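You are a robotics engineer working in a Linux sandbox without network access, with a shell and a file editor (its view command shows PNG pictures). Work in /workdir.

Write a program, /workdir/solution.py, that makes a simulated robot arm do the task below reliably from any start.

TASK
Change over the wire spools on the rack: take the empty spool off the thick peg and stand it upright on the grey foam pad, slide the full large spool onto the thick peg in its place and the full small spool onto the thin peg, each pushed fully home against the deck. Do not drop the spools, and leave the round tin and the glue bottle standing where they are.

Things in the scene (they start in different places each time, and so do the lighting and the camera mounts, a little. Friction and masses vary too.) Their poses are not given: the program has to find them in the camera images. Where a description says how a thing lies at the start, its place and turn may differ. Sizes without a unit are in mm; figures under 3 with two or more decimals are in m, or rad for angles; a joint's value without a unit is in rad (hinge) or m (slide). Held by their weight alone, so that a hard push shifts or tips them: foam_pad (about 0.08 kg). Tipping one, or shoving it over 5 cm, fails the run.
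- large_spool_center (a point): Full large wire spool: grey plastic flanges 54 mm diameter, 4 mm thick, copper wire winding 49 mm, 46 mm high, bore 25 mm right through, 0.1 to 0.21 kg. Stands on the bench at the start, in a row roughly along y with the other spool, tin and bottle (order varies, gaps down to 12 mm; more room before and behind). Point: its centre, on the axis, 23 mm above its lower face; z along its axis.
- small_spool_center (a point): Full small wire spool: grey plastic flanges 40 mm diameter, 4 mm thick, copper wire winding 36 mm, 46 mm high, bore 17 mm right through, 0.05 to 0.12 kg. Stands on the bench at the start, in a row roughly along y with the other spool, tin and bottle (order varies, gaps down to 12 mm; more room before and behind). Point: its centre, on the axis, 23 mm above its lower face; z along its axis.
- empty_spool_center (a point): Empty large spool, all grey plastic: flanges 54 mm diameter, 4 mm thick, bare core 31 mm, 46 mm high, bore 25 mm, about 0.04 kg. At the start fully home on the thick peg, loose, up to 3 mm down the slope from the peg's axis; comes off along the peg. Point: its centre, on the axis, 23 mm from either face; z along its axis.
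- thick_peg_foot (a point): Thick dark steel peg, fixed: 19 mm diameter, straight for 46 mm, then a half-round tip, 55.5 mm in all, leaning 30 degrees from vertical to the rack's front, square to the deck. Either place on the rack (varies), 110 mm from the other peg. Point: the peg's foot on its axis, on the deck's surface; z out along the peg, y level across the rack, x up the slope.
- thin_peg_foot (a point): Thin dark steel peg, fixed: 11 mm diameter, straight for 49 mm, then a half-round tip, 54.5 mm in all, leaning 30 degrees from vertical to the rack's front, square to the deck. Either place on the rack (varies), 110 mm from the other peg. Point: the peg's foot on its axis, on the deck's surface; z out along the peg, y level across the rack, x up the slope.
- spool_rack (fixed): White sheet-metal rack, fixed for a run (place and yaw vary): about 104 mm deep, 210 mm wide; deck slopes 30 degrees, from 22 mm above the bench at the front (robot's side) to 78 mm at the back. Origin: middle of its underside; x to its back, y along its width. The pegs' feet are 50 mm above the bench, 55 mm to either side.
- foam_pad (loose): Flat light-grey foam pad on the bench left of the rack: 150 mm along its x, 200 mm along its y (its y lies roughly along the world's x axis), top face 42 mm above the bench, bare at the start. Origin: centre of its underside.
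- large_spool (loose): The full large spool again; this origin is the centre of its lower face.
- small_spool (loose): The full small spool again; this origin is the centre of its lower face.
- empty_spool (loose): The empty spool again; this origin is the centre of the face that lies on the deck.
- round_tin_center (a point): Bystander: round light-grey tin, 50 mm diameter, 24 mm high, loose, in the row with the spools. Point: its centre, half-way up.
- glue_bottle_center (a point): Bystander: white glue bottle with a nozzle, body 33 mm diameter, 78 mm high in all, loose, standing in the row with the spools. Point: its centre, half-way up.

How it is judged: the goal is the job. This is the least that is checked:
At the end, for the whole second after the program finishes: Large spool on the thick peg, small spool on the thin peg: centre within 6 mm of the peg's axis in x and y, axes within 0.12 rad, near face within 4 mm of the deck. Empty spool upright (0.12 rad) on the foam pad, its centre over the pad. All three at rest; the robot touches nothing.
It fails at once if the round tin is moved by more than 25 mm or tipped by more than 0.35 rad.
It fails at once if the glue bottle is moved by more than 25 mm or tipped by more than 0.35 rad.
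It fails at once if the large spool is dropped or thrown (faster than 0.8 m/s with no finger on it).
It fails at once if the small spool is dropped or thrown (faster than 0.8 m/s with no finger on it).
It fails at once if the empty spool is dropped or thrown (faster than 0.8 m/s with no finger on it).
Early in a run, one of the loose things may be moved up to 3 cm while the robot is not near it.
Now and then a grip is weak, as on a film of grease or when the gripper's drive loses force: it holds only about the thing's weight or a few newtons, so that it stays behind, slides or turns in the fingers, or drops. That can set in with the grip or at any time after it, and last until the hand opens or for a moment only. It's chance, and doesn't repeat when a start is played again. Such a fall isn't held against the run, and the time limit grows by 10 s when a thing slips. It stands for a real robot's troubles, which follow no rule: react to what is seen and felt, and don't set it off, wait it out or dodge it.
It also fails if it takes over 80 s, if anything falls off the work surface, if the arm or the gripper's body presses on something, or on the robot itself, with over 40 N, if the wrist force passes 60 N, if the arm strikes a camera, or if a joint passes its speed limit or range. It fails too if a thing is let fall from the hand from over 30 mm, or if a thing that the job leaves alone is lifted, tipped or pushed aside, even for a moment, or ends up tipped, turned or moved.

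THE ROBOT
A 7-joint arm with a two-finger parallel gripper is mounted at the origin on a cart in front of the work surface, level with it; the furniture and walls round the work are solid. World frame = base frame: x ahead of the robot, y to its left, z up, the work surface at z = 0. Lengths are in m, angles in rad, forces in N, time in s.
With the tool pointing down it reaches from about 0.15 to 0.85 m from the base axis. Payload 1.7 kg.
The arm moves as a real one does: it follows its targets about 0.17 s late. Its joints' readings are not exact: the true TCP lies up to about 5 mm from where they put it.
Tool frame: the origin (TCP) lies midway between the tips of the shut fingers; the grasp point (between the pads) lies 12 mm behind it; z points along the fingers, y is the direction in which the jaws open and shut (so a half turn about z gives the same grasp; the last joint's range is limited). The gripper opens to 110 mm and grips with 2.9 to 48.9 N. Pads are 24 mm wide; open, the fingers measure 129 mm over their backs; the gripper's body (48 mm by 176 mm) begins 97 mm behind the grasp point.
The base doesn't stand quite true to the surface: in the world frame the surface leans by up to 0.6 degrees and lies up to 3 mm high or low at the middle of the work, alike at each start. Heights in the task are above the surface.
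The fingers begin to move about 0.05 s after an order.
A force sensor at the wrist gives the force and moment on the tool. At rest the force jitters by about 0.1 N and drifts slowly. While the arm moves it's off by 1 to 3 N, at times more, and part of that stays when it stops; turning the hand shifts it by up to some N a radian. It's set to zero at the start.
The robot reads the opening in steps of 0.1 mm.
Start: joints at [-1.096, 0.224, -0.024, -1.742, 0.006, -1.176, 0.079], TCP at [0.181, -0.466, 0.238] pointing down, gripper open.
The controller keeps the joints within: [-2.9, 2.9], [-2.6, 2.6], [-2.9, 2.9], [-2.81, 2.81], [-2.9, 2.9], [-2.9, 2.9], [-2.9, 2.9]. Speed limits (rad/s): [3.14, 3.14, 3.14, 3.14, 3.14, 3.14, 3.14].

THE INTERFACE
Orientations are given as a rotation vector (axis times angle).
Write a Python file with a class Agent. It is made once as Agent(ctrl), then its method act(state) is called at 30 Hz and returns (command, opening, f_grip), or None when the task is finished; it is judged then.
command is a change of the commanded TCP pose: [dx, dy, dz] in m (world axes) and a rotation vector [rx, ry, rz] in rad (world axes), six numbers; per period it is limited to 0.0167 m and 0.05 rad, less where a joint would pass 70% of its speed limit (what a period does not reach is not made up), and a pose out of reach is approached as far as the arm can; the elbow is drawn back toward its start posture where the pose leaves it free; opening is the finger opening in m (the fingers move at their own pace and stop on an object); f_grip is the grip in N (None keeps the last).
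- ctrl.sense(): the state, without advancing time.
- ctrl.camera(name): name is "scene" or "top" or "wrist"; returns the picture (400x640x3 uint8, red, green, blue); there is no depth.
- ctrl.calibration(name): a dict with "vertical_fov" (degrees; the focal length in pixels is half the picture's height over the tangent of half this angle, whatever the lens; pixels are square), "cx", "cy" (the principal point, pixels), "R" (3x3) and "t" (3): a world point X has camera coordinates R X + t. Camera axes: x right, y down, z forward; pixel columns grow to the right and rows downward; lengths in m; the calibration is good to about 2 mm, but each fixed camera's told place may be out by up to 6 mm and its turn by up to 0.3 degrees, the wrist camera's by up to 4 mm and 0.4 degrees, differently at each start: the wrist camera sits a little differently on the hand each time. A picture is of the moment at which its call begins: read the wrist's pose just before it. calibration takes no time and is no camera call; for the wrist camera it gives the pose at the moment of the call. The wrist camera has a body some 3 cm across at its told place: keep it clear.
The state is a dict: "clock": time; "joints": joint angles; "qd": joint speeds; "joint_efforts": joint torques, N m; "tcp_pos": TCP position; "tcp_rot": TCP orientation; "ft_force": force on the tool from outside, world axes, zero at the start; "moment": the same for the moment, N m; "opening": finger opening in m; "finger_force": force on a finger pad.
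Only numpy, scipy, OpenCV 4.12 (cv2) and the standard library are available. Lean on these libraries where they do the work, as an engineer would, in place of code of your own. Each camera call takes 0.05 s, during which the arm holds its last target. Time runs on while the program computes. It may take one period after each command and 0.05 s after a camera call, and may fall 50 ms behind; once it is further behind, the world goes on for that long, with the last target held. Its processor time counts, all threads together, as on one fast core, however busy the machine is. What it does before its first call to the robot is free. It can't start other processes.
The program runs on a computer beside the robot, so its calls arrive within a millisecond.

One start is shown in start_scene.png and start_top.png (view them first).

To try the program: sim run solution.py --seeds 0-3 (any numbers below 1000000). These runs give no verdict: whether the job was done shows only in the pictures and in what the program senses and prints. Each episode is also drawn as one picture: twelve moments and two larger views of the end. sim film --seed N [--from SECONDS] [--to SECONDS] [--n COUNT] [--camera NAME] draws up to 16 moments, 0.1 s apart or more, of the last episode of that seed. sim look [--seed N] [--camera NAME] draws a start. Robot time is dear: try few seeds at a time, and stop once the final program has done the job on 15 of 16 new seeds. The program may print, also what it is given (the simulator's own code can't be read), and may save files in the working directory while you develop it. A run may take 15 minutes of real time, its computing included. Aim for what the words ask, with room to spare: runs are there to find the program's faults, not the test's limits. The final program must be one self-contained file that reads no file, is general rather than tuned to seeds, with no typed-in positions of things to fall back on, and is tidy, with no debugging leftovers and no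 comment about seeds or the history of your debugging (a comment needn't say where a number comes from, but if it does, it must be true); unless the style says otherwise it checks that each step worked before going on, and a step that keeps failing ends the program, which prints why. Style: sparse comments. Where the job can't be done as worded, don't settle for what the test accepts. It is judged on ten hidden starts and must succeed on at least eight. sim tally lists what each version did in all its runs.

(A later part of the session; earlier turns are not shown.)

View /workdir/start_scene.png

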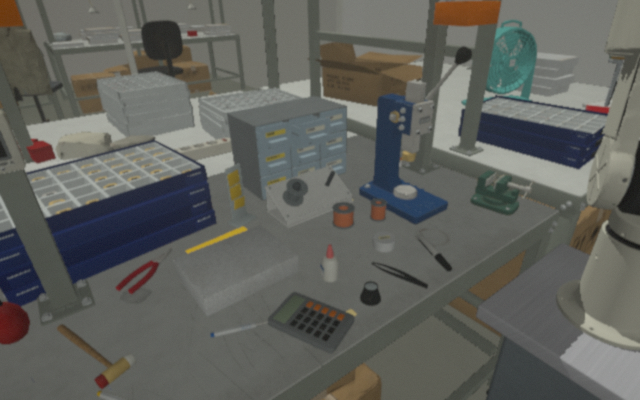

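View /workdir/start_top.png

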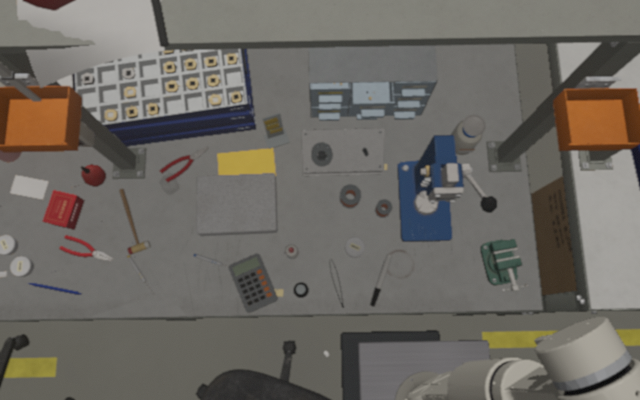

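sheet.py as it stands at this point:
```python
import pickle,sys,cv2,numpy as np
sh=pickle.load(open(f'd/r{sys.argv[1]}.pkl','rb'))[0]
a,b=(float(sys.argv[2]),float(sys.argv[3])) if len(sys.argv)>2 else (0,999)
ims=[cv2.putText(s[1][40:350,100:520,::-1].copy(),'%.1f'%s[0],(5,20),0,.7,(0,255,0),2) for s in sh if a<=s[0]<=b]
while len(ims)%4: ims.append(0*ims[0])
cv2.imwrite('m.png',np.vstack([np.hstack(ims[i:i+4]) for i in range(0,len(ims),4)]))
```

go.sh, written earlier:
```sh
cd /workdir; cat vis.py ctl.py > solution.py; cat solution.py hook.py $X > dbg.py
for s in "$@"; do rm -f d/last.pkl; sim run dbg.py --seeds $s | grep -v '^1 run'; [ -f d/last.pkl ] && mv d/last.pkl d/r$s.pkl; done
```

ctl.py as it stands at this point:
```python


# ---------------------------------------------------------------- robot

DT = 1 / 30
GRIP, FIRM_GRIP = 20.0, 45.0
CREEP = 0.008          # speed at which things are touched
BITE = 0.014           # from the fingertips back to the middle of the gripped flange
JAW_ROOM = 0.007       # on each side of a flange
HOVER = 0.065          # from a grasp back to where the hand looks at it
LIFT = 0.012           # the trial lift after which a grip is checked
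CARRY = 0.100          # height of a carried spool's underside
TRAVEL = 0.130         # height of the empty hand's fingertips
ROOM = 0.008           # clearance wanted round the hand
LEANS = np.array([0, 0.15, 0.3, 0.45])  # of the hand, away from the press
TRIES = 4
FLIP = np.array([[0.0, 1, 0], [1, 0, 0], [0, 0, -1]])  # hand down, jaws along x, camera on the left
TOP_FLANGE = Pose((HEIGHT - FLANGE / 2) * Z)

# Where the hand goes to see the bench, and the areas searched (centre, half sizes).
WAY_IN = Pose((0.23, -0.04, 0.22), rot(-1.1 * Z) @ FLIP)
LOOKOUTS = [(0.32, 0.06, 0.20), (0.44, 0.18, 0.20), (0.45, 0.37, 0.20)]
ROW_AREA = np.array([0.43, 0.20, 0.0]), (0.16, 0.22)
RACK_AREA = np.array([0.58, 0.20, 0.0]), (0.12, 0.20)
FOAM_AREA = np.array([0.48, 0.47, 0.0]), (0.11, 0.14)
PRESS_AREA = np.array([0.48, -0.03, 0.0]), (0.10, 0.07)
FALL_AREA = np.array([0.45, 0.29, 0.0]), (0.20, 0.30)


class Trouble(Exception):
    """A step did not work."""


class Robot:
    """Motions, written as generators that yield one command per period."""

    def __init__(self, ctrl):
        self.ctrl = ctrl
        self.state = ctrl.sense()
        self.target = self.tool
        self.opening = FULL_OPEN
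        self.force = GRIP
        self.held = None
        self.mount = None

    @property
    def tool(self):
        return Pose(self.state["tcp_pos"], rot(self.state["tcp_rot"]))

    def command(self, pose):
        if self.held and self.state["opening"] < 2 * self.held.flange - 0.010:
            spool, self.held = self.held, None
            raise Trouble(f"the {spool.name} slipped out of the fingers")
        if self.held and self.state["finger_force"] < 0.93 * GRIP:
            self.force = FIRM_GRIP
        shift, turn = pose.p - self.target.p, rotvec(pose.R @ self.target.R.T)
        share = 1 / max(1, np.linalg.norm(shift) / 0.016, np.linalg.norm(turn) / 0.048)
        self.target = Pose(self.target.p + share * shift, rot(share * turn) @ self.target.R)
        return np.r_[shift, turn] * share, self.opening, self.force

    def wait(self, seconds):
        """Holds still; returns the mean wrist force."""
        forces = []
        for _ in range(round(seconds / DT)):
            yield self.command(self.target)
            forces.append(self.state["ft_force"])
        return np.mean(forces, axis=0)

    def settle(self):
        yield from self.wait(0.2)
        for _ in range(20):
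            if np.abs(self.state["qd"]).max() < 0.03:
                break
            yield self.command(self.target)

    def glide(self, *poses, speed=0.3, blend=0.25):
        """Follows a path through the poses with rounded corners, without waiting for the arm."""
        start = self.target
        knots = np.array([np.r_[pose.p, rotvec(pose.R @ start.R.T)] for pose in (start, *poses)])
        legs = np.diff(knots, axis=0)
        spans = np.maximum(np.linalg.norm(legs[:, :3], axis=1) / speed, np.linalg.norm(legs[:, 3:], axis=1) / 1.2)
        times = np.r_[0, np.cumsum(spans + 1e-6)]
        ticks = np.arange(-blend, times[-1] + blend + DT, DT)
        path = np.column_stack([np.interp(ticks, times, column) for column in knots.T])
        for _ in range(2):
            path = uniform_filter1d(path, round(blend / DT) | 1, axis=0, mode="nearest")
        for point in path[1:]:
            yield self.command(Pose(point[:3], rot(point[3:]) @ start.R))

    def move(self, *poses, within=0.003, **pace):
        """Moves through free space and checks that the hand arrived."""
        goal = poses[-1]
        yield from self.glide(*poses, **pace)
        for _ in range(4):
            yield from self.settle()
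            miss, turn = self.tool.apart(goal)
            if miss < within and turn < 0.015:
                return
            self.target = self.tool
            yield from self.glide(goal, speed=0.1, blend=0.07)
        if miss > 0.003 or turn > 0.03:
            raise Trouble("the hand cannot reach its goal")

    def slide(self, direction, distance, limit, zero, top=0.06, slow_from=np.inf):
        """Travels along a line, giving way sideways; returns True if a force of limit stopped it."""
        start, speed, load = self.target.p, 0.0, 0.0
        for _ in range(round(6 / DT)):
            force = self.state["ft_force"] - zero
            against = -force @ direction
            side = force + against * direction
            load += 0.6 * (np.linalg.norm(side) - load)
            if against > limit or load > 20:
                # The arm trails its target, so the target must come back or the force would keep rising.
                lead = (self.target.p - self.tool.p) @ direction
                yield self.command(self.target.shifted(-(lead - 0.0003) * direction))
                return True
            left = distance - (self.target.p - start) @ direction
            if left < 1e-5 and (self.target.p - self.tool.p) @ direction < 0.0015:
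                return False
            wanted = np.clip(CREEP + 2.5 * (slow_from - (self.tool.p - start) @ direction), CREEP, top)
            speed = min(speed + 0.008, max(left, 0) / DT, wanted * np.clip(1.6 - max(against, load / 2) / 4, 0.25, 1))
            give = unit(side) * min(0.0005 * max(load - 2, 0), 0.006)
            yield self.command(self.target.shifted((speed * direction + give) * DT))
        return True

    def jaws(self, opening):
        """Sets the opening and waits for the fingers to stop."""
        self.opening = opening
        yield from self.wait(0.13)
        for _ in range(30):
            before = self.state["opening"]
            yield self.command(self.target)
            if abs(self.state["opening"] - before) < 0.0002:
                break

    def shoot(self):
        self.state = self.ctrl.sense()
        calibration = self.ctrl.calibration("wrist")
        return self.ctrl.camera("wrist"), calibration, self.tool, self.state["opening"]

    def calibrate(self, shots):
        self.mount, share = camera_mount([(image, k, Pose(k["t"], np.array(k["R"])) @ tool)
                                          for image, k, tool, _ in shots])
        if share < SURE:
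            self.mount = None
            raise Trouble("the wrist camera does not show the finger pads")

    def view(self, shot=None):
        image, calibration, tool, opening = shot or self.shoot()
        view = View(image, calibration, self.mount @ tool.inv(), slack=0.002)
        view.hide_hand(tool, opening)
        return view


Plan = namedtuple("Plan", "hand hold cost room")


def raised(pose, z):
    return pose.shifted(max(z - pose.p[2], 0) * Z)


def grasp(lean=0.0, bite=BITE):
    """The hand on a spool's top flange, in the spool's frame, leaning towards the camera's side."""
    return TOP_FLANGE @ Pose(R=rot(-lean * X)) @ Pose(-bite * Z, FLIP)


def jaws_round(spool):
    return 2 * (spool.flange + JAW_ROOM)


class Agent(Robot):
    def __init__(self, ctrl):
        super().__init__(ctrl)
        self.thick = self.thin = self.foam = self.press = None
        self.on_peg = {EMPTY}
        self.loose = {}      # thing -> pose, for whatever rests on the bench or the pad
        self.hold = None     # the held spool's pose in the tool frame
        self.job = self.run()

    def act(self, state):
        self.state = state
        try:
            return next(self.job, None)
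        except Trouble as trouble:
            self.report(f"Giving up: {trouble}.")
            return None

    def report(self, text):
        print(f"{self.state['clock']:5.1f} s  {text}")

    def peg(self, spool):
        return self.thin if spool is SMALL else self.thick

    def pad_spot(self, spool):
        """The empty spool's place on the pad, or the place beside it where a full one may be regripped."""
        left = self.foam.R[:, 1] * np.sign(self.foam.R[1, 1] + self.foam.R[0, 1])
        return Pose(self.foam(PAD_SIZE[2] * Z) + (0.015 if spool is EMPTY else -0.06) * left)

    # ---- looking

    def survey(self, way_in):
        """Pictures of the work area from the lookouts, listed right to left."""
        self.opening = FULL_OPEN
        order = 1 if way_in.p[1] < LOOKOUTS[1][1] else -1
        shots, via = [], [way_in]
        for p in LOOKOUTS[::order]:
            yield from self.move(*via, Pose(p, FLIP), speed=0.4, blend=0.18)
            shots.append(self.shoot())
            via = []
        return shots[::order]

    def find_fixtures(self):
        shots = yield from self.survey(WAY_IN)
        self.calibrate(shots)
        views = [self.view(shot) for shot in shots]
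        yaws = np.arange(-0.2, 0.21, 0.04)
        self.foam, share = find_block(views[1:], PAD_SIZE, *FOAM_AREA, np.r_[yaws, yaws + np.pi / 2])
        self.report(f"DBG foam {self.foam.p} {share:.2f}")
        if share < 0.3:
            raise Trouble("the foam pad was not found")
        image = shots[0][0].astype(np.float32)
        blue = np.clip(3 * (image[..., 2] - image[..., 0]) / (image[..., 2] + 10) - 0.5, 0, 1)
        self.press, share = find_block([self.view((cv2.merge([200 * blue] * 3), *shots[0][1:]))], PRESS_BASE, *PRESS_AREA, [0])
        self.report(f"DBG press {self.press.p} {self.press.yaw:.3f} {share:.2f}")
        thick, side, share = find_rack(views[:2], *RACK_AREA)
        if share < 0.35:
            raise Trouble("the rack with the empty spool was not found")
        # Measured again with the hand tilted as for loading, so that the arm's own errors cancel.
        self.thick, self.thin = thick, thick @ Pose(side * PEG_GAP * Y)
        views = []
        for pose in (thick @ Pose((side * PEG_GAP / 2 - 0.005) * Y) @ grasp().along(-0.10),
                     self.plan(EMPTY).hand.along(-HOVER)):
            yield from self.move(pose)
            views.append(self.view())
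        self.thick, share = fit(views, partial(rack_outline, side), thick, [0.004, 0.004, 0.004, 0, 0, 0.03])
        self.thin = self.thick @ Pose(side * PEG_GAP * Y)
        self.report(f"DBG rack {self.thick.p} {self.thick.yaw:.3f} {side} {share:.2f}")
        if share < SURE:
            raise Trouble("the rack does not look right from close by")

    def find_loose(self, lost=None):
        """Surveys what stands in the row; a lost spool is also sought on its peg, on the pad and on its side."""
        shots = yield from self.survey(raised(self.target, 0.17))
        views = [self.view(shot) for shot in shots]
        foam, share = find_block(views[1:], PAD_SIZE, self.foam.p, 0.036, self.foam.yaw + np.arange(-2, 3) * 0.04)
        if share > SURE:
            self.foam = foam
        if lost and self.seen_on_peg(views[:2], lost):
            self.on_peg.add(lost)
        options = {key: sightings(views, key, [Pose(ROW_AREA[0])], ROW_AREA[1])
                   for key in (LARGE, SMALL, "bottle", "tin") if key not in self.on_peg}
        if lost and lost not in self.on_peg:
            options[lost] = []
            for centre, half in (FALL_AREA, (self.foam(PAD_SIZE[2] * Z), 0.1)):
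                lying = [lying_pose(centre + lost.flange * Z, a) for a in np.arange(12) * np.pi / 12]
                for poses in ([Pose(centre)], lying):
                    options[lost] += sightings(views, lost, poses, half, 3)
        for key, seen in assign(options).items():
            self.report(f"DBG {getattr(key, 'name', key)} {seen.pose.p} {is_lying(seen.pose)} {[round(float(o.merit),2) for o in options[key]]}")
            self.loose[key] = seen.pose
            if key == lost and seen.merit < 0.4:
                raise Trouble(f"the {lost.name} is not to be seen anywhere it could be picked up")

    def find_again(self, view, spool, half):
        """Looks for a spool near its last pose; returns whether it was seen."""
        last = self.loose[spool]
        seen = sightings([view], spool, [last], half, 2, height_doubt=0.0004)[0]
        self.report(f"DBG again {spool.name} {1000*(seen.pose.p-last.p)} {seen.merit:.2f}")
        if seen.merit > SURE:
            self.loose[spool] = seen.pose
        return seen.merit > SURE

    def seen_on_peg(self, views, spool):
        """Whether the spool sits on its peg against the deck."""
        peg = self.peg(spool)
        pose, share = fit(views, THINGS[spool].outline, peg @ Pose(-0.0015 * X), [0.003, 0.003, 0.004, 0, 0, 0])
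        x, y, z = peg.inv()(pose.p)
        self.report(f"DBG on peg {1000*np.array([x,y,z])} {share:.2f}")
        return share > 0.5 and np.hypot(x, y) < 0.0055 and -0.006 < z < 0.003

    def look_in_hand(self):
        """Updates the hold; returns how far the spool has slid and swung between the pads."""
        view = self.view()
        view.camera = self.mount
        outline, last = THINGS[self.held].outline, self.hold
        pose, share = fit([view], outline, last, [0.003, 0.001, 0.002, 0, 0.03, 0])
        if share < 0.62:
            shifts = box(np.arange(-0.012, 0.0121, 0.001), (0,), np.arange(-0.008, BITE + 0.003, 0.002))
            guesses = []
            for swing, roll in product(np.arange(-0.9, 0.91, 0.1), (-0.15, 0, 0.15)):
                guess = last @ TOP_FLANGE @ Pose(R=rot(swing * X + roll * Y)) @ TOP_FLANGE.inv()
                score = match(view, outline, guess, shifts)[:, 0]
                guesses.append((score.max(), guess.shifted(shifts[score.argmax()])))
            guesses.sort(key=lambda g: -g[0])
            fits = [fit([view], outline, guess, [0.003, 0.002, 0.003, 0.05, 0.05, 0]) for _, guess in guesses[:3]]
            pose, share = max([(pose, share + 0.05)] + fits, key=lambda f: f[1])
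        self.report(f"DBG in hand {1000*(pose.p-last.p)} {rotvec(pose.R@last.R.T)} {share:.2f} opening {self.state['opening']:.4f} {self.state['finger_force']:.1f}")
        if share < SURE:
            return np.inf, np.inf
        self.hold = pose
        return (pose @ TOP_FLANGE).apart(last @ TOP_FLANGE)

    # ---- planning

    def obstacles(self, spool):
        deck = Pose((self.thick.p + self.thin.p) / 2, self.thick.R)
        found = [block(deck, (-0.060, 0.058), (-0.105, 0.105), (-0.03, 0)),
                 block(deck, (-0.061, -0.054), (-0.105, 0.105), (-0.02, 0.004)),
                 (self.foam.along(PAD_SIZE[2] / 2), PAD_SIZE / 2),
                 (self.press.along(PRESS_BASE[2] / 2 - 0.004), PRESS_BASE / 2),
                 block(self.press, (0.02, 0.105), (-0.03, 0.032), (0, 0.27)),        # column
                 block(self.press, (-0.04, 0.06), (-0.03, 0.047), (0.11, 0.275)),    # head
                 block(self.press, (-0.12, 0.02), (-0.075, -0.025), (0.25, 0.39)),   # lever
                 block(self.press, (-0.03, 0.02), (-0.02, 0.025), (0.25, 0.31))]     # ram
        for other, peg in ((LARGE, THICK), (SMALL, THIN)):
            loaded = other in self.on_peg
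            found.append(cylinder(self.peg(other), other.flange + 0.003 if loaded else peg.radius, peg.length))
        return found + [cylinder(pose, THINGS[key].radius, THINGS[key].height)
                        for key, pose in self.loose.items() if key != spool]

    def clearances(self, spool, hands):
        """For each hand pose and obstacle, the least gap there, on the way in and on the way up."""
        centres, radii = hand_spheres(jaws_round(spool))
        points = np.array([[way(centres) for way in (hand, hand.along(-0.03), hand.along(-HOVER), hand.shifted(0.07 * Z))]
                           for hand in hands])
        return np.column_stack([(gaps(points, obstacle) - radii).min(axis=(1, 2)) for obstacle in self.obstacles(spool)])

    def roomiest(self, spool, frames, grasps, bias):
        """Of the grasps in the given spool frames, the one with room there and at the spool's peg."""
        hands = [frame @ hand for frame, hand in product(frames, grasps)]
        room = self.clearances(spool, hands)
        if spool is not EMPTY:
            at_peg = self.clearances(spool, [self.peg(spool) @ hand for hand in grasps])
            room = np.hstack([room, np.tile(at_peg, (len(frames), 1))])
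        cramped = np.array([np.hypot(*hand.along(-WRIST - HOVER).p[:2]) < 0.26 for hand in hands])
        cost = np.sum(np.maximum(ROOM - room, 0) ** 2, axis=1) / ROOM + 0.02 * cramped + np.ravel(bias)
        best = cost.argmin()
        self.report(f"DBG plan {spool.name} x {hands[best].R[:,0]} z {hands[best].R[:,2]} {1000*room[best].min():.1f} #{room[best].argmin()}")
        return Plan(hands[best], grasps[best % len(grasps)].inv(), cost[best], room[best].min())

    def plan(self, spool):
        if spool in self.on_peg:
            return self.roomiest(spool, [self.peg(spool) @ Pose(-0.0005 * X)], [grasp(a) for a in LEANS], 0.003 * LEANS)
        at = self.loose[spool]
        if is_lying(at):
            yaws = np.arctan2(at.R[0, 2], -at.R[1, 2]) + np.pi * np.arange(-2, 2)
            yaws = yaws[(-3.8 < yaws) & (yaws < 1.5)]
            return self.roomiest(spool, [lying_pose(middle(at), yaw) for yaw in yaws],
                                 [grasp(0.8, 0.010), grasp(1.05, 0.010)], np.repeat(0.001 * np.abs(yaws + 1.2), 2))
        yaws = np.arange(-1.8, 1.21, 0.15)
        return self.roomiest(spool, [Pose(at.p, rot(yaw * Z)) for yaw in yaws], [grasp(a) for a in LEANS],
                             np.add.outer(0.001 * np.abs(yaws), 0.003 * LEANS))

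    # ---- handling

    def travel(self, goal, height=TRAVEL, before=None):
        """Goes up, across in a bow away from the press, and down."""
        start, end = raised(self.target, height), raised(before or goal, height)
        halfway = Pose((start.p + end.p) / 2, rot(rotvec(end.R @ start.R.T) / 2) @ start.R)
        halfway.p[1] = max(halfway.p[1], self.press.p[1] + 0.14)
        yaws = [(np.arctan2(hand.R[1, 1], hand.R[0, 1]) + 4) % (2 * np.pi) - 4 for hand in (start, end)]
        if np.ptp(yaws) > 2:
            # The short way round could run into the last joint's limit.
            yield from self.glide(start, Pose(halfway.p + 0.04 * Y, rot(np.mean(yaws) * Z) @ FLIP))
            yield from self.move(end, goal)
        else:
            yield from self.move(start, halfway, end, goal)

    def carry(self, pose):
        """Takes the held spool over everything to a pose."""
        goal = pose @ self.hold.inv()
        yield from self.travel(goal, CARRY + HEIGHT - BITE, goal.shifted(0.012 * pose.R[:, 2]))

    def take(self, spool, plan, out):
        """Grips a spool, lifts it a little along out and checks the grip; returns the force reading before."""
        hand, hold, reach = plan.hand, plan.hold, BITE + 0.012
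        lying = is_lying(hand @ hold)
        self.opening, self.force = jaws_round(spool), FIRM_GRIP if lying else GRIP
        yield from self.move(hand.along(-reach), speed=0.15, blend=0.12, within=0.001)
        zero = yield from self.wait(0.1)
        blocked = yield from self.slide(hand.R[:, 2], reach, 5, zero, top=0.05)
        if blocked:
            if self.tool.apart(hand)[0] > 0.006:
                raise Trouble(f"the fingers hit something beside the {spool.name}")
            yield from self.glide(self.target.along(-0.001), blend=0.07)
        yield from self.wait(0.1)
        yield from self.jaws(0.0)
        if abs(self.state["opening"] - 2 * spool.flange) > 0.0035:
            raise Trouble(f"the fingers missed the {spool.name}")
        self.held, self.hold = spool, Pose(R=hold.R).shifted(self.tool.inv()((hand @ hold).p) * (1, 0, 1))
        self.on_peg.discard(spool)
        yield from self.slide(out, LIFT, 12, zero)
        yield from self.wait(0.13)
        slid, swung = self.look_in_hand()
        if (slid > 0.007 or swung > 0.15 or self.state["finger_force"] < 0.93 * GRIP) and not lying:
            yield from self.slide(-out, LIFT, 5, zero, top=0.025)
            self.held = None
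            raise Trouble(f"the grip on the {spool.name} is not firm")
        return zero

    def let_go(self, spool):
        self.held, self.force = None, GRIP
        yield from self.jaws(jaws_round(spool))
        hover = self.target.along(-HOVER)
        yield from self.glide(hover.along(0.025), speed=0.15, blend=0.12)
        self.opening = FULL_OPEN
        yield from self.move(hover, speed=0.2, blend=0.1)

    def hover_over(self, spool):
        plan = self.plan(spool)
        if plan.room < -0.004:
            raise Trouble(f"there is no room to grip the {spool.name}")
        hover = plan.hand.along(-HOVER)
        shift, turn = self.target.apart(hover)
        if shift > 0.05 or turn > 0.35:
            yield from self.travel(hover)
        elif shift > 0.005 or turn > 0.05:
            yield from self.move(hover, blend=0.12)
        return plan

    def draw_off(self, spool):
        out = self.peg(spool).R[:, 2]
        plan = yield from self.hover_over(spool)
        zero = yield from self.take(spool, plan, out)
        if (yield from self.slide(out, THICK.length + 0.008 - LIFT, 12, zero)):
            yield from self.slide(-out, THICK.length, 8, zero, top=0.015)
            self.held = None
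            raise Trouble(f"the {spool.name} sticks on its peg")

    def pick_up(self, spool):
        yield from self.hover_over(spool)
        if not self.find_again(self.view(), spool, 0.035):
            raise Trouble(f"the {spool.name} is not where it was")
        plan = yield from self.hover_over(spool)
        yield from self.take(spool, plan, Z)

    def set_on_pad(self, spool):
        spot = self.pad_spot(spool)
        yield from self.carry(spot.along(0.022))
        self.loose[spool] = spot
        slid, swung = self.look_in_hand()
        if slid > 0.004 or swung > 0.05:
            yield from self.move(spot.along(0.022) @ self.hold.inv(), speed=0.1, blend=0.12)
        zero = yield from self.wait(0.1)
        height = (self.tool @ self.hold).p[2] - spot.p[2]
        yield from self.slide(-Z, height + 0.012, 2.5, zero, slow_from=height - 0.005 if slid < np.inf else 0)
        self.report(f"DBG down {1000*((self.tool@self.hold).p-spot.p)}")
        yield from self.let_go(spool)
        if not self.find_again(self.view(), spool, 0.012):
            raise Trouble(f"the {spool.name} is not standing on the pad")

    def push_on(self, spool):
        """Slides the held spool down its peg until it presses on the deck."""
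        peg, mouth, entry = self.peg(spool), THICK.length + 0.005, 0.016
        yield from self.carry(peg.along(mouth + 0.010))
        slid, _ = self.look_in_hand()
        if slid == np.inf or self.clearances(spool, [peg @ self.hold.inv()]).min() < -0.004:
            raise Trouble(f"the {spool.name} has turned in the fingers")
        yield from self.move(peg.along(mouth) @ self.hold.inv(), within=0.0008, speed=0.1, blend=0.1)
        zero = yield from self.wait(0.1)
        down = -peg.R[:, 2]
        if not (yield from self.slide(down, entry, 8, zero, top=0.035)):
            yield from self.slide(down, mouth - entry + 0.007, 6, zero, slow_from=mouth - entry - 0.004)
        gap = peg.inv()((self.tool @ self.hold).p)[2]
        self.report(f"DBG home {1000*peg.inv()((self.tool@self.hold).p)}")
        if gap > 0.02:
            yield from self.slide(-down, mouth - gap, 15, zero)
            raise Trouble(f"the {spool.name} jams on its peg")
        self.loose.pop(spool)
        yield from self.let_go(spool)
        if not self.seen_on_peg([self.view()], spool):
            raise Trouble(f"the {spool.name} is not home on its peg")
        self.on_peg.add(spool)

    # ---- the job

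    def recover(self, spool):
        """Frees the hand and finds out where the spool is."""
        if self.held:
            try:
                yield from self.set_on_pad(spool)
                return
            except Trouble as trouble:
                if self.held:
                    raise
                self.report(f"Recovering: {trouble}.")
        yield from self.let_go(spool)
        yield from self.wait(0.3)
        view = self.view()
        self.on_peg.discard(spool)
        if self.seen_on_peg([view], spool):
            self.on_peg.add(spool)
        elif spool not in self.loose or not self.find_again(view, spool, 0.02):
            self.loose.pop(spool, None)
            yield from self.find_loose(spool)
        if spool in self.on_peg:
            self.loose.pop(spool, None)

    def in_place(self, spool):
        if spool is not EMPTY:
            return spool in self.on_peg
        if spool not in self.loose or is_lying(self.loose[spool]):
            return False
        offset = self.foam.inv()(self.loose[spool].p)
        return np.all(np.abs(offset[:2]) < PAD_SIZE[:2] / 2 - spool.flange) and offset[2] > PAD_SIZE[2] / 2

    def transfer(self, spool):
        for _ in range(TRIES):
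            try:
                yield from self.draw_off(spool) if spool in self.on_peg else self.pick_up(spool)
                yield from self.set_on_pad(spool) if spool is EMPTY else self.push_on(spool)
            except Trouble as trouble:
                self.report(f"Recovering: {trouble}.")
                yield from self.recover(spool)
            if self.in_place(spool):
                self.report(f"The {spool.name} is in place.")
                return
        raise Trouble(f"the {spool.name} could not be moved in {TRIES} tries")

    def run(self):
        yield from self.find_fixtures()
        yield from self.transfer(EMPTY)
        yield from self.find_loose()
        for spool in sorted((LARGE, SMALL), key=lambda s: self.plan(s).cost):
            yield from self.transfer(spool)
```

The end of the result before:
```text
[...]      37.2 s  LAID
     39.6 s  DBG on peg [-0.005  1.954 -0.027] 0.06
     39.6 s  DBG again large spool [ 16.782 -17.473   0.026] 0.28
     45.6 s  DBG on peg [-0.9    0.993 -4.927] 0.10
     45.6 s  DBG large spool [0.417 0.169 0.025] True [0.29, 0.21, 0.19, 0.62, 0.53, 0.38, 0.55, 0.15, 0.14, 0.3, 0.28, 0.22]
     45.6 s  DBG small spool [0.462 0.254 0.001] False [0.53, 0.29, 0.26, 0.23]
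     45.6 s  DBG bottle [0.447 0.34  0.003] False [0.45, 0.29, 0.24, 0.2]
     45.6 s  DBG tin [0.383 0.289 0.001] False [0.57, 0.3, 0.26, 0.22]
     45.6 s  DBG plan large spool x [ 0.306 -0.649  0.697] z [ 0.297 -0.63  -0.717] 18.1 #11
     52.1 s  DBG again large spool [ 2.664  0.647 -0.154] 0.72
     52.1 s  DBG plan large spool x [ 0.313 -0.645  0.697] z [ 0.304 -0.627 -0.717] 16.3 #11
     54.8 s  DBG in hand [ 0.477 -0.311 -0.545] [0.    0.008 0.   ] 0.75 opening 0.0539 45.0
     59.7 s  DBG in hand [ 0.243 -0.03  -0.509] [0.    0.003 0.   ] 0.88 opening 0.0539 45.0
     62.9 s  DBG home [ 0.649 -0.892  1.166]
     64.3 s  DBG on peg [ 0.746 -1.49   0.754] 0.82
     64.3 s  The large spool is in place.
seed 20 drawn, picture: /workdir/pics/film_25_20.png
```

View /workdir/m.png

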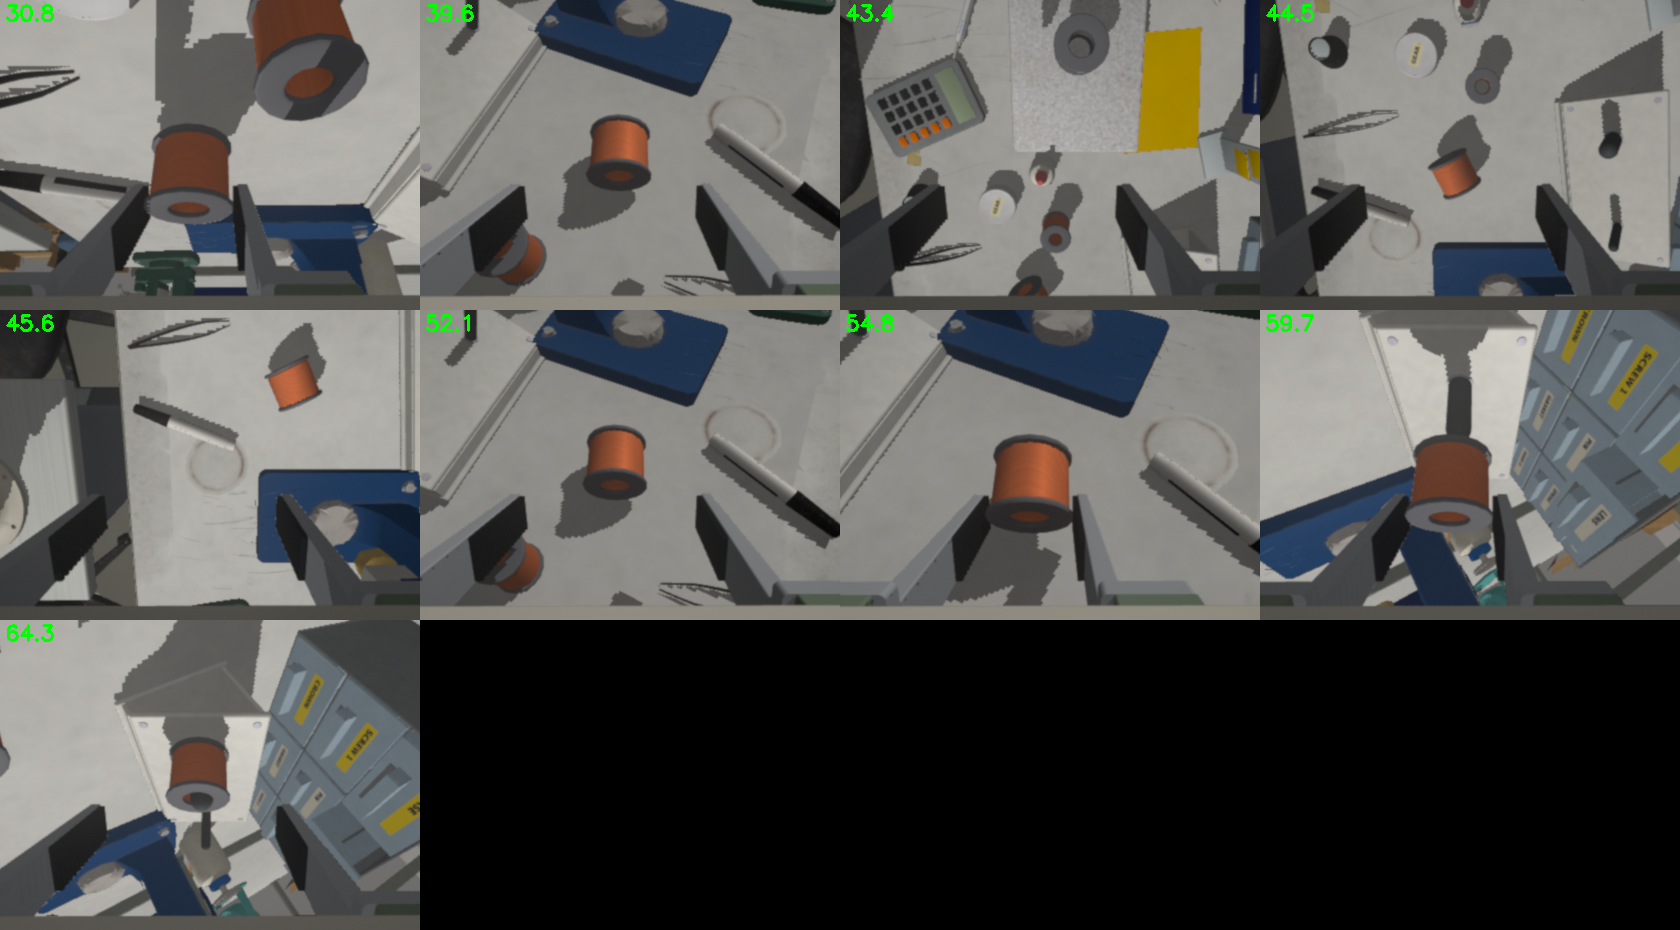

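```bash
cd /workdir; python3 - <<'E'
s=open('ctl.py').read()
s=s.replace('''        if lost and lost not in self.on_peg:
''','''        if EMPTY in self.loose:
            options[EMPTY] = sightings(views[1:], EMPTY, [self.loose[EMPTY]], 0.035, 1)
        if lost and lost not in self.on_peg:
''')
s=s.replace('''        return self.roomiest(spool, [Pose(at.p, rot(yaw * Z)) for yaw in yaws], [grasp(a) for a in LEANS],
                             np.add.outer(0.001 * np.abs(yaws), 0.003 * LEANS))''','''        return self.roomiest(spool, [Pose(at.p, rot(yaw * Z)) for yaw in yaws],
                             [grasp(a, bite) for bite in (BITE, SHALLOW_BITE) for a in LEANS],
                             np.add.outer(0.001 * np.abs(yaws), np.r_[0.003 * LEANS, 0.003 * LEANS + 0.005]))''')
s=s.replace("grasp(0.8, 0.010), grasp(1.05, 0.010)","grasp(a, SHALLOW_BITE) for a in (0.8, 1.05)").replace("JAW_ROOM = ","SHALLOW_BITE = 0.009\nJAW_ROOM = ")
open('ctl.py','w').write(s)
E
cat > inj_stay.py <<'E'

_B = Agent
class Agent(_B):
    done = set()
    def act(s, st):
        fake = s.held in (EMPTY, LARGE) and s.held not in s.done
        if fake: st = dict(st, finger_force=20.0); s.cur = s.held
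        elif getattr(s, 'cur', None): s.done.add(s.cur); s.cur = None
        r = super().act(st)
        if fake and r: r = (r[0], 0.057, r[2])
        return r
    def push_on(s, spool):
        if spool is SMALL: s.thin = s.thin @ Pose(0.005 * Y)
        else: s.thick = s.thick @ Pose(0.0045 * X)
        yield from super().push_on(spool)
E
X="inj_stay.py" bash go.sh 23 | grep -v plan
echo 'SPOOL,WHERE,HEAD=EMPTY,(.50,.46,.040),-1.2' > cfg.py; X="inj_lie.py cfg.py" bash go.sh 25 | cut -c1-200; python3 sheet.py 25 22 90
```

View /workdir/m.png

```text
seed 23: ran (58.85 s, 4.58 s of it while the program computed)
  peaks (forces smoothed over 0.04 s; joint_speed as a share of its limit): {'wrist_N': 13.31, 'joint_speed': 0.4}
  printed:
      7.1 s  DBG foam [ 0.511  0.411 -0.002] 0.42
      7.1 s  DBG press [ 0.494 -0.017  0.005] -0.005 0.35
     11.8 s  DBG rack [0.63  0.12  0.047] 0.019 1 0.70
     15.1 s  DBG in hand [-0.577 -1.713 11.509] [ 0.003 -0.007 -0.   ] 0.95 opening 0.0570 0.0
     15.8 s  Recovering: the grip on the empty spool is not firm.
     17.5 s  DBG on peg [-1.456 -0.277  0.475] 0.88
     20.9 s  DBG in hand [-0.303 -0.061  0.02 ] [ 0. -0.  0.] 0.96 opening 0.0524 20.0
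     24.6 s  DBG in hand [-0.223  0.038  0.39 ] [ 0. -0.  0.] 0.91 opening 0.0524 20.0
     26.0 s  DBG down [ 0.158 -0.403 -0.931]
     27.4 s  DBG again empty spool [ 0.243  0.014 -0.08 ] 0.66
     27.4 s  The empty spool is in place.
     30.5 s  DBG large spool [ 0.506  0.136 -0.001] False [0.74, 0.27, 0.27, 0.26]
     30.5 s  DBG small spool [0.349 0.317 0.001] False [0.63, 0.33, 0.24, 0.23]
     30.5 s  DBG bottle [0.429 0.205 0.003] False [0.57, 0.3, 0.28, 0.26]
     30.5 s  DBG tin [ 0.455  0.284 -0.003] False [0.45, 0.38, 0.37, 0.36]
     30.5 s  DBG empty spool [0.511 0.426 0.042] False [0.69]
     32.8 s  DBG again large spool [ 0.175  0.635 -0.087] 0.69
     35.4 s  DBG in hand [-0.144 -0.164 12.383] [ 0.001 -0.001 -0.   ] 0.85 opening 0.0570 0.0
     36.1 s  Recovering: the grip on the large spool is not firm.
     37.9 s  DBG on peg [-1.727 -1.862 -0.007] 0.21
     37.9 s  DBG again large spool [-0.222  0.011 -0.062] 0.69
     38.0 s  DBG again large spool [ 0.039 -0.04  -0.047] 0.68
     40.7 s  DBG in hand [-0.149 -0.098  0.505] [ 0.    -0.001  0.   ] 0.85 opening 0.0538 20.0
     42.9 s  DBG in hand [ 0.054 -0.071 -0.042] [0. 0. 0.] 0.86 opening 0.0538 20.0
     46.3 s  DBG home [ 0.058  0.529 -0.665]
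     47.7 s  DBG on peg [-5.978  0.699  0.223] 0.87
     47.7 s  Recovering: the large spool is not home on its peg.
     50.3 s  DBG on peg [-6.25   0.361  0.246] 0.91
     54.6 s  DBG on peg [-5.518  0.199 -0.05 ] 0.73
     54.6 s  DBG large spool [0.315 0.421 0.034] True [0.32, 0.27, 0.24, 0.33, 0.29, 0.25, 0.57, 0.21, 0.15, 0.28, 0.26, 0.25]
     54.6 s  Giving up: the large spool is not to be seen anywhere it could be picked up.
seed 23 drawn, picture: /workdir/pics/film_26_23.png
seed 25: ran (62.42 s, 3.27 s of it while the program computed)
  peaks (forces smoothed over 0.04 s; joint_speed as a share of its limit): {'wrist_N': 4.14, 'joint_speed': 0.7}
  printed:
      7.1 s  DBG foam [ 0.51   0.441 -0.003] 0.52
      7.1 s  DBG press [ 0.491 -0.018  0.001] -0.004 0.39
      7.1 s  DBG plan empty spool x [-0.093  0.996  0.   ] z [ 0.498  0.047 -0.866] 14.1 #5
     11.9 s  DBG rack [0.633 0.084 0.047] 0.094 1 0.69
     11.9 s  DBG plan empty spool x [-0.094  0.996  0.   ] z [ 0.498  0.047 -0.866] 14.2 #5
     15.2 s  DBG in hand [ 0.382  0.048 -0.18 ] [0.    0.003 0.   ] 0.91 opening 0.0525 16.3
     15.9 s  Recovering: the grip on the empty spool is not firm.
     17.6 s  DBG on peg [-1.478 -0.119  0.64 ] 0.78
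     17.6 s  DBG plan empty spool x [-0.094  0.996  0.   ] z [ 0.498  0.047 -0.866] 14.2 #5
     20.9 s  DBG in hand [-0.205  0.088 -0.251] [0.    0.002 0.   ] 0.94 opening 0.0524 20.0
     24.9 s  DBG in hand [-0.191 -0.15   0.777] [0.    0.002 0.   ] 0.87 opening 0.0524 20.0
     26.2 s  DBG down [-0.067 -0.533  0.346]
     27.6 s  DBG again empty spool [-0.045 -0.523  0.106] 0.65
     27.6 s  The empty spool is in place.
     31.7 s  DBG in hand [-0.543 -0.325 -0.797] [ 0.    -0.001  0.   ] 0.75 opening 0.0524 20.0
     36.5 s  LAID
     38.2 s  DBG on peg [-1.5 -0.   0. ] 0.00
     38.2 s  DBG again empty spool [-4.046 -3.387 -0.046] 0.36
     43.1 s  DBG on peg [-0.811 -0.76  -6.729] 0.14
     43.1 s  DBG large spool [ 0.513  0.114 -0.001] False [0.73, 0.26, 0.22, 0.19]
     43.1 s  DBG small spool [0.433 0.146 0.   ] False [0.74, 0.33, 0.3, 0.24]
     43.1 s  DBG bottle [0.422 0.293 0.003] False [0.58, 0.42, 0.25, 0.24]
     43.1 s  DBG tin [ 0.445  0.054 -0.001] False [0.69, 0.41, 0.31, 0.28]
     43.1 s  DBG empty spool [0.479 0.446 0.064] True [0.69, 0.25, 0.25, 0.37, 0.34, 0.34, 0.25, 0.24, 0.22, 0.7, 0.56, 0.37]
     43.1 s  DBG plan empty spool x [0.687 0.206 0.697] z [ 0.667  0.2   -0.717] 10.3 #2
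     50.5 s  DBG again empty spool [ 0.719  0.487 -0.481] 0.57
     50.5 s  DBG plan empty spool x [0.688 0.203 0.697] z [ 0.668  0.197 -0.717] 9.8 #2
     53.8 s  DBG in hand [ 0.316 -0.158 -0.594] [0.    0.006 0.   ] 0.75 opening 0.0538 45.0
     58.3 s  DBG in hand [ 0.033 -0.208  0.476] [ 0.    -0.006  0.   ] 0.74 opening 0.0538 45.0
     59.6 s  DBG down [-0.283 -0.7    0.775]
     61.1 s  DBG again empty spool [-0.261 -0.638  0.304] 0.66
     61.1 s  The empty spool is in place.
seed 25 drawn, picture: /workdir/pics/film_27_25.png
```

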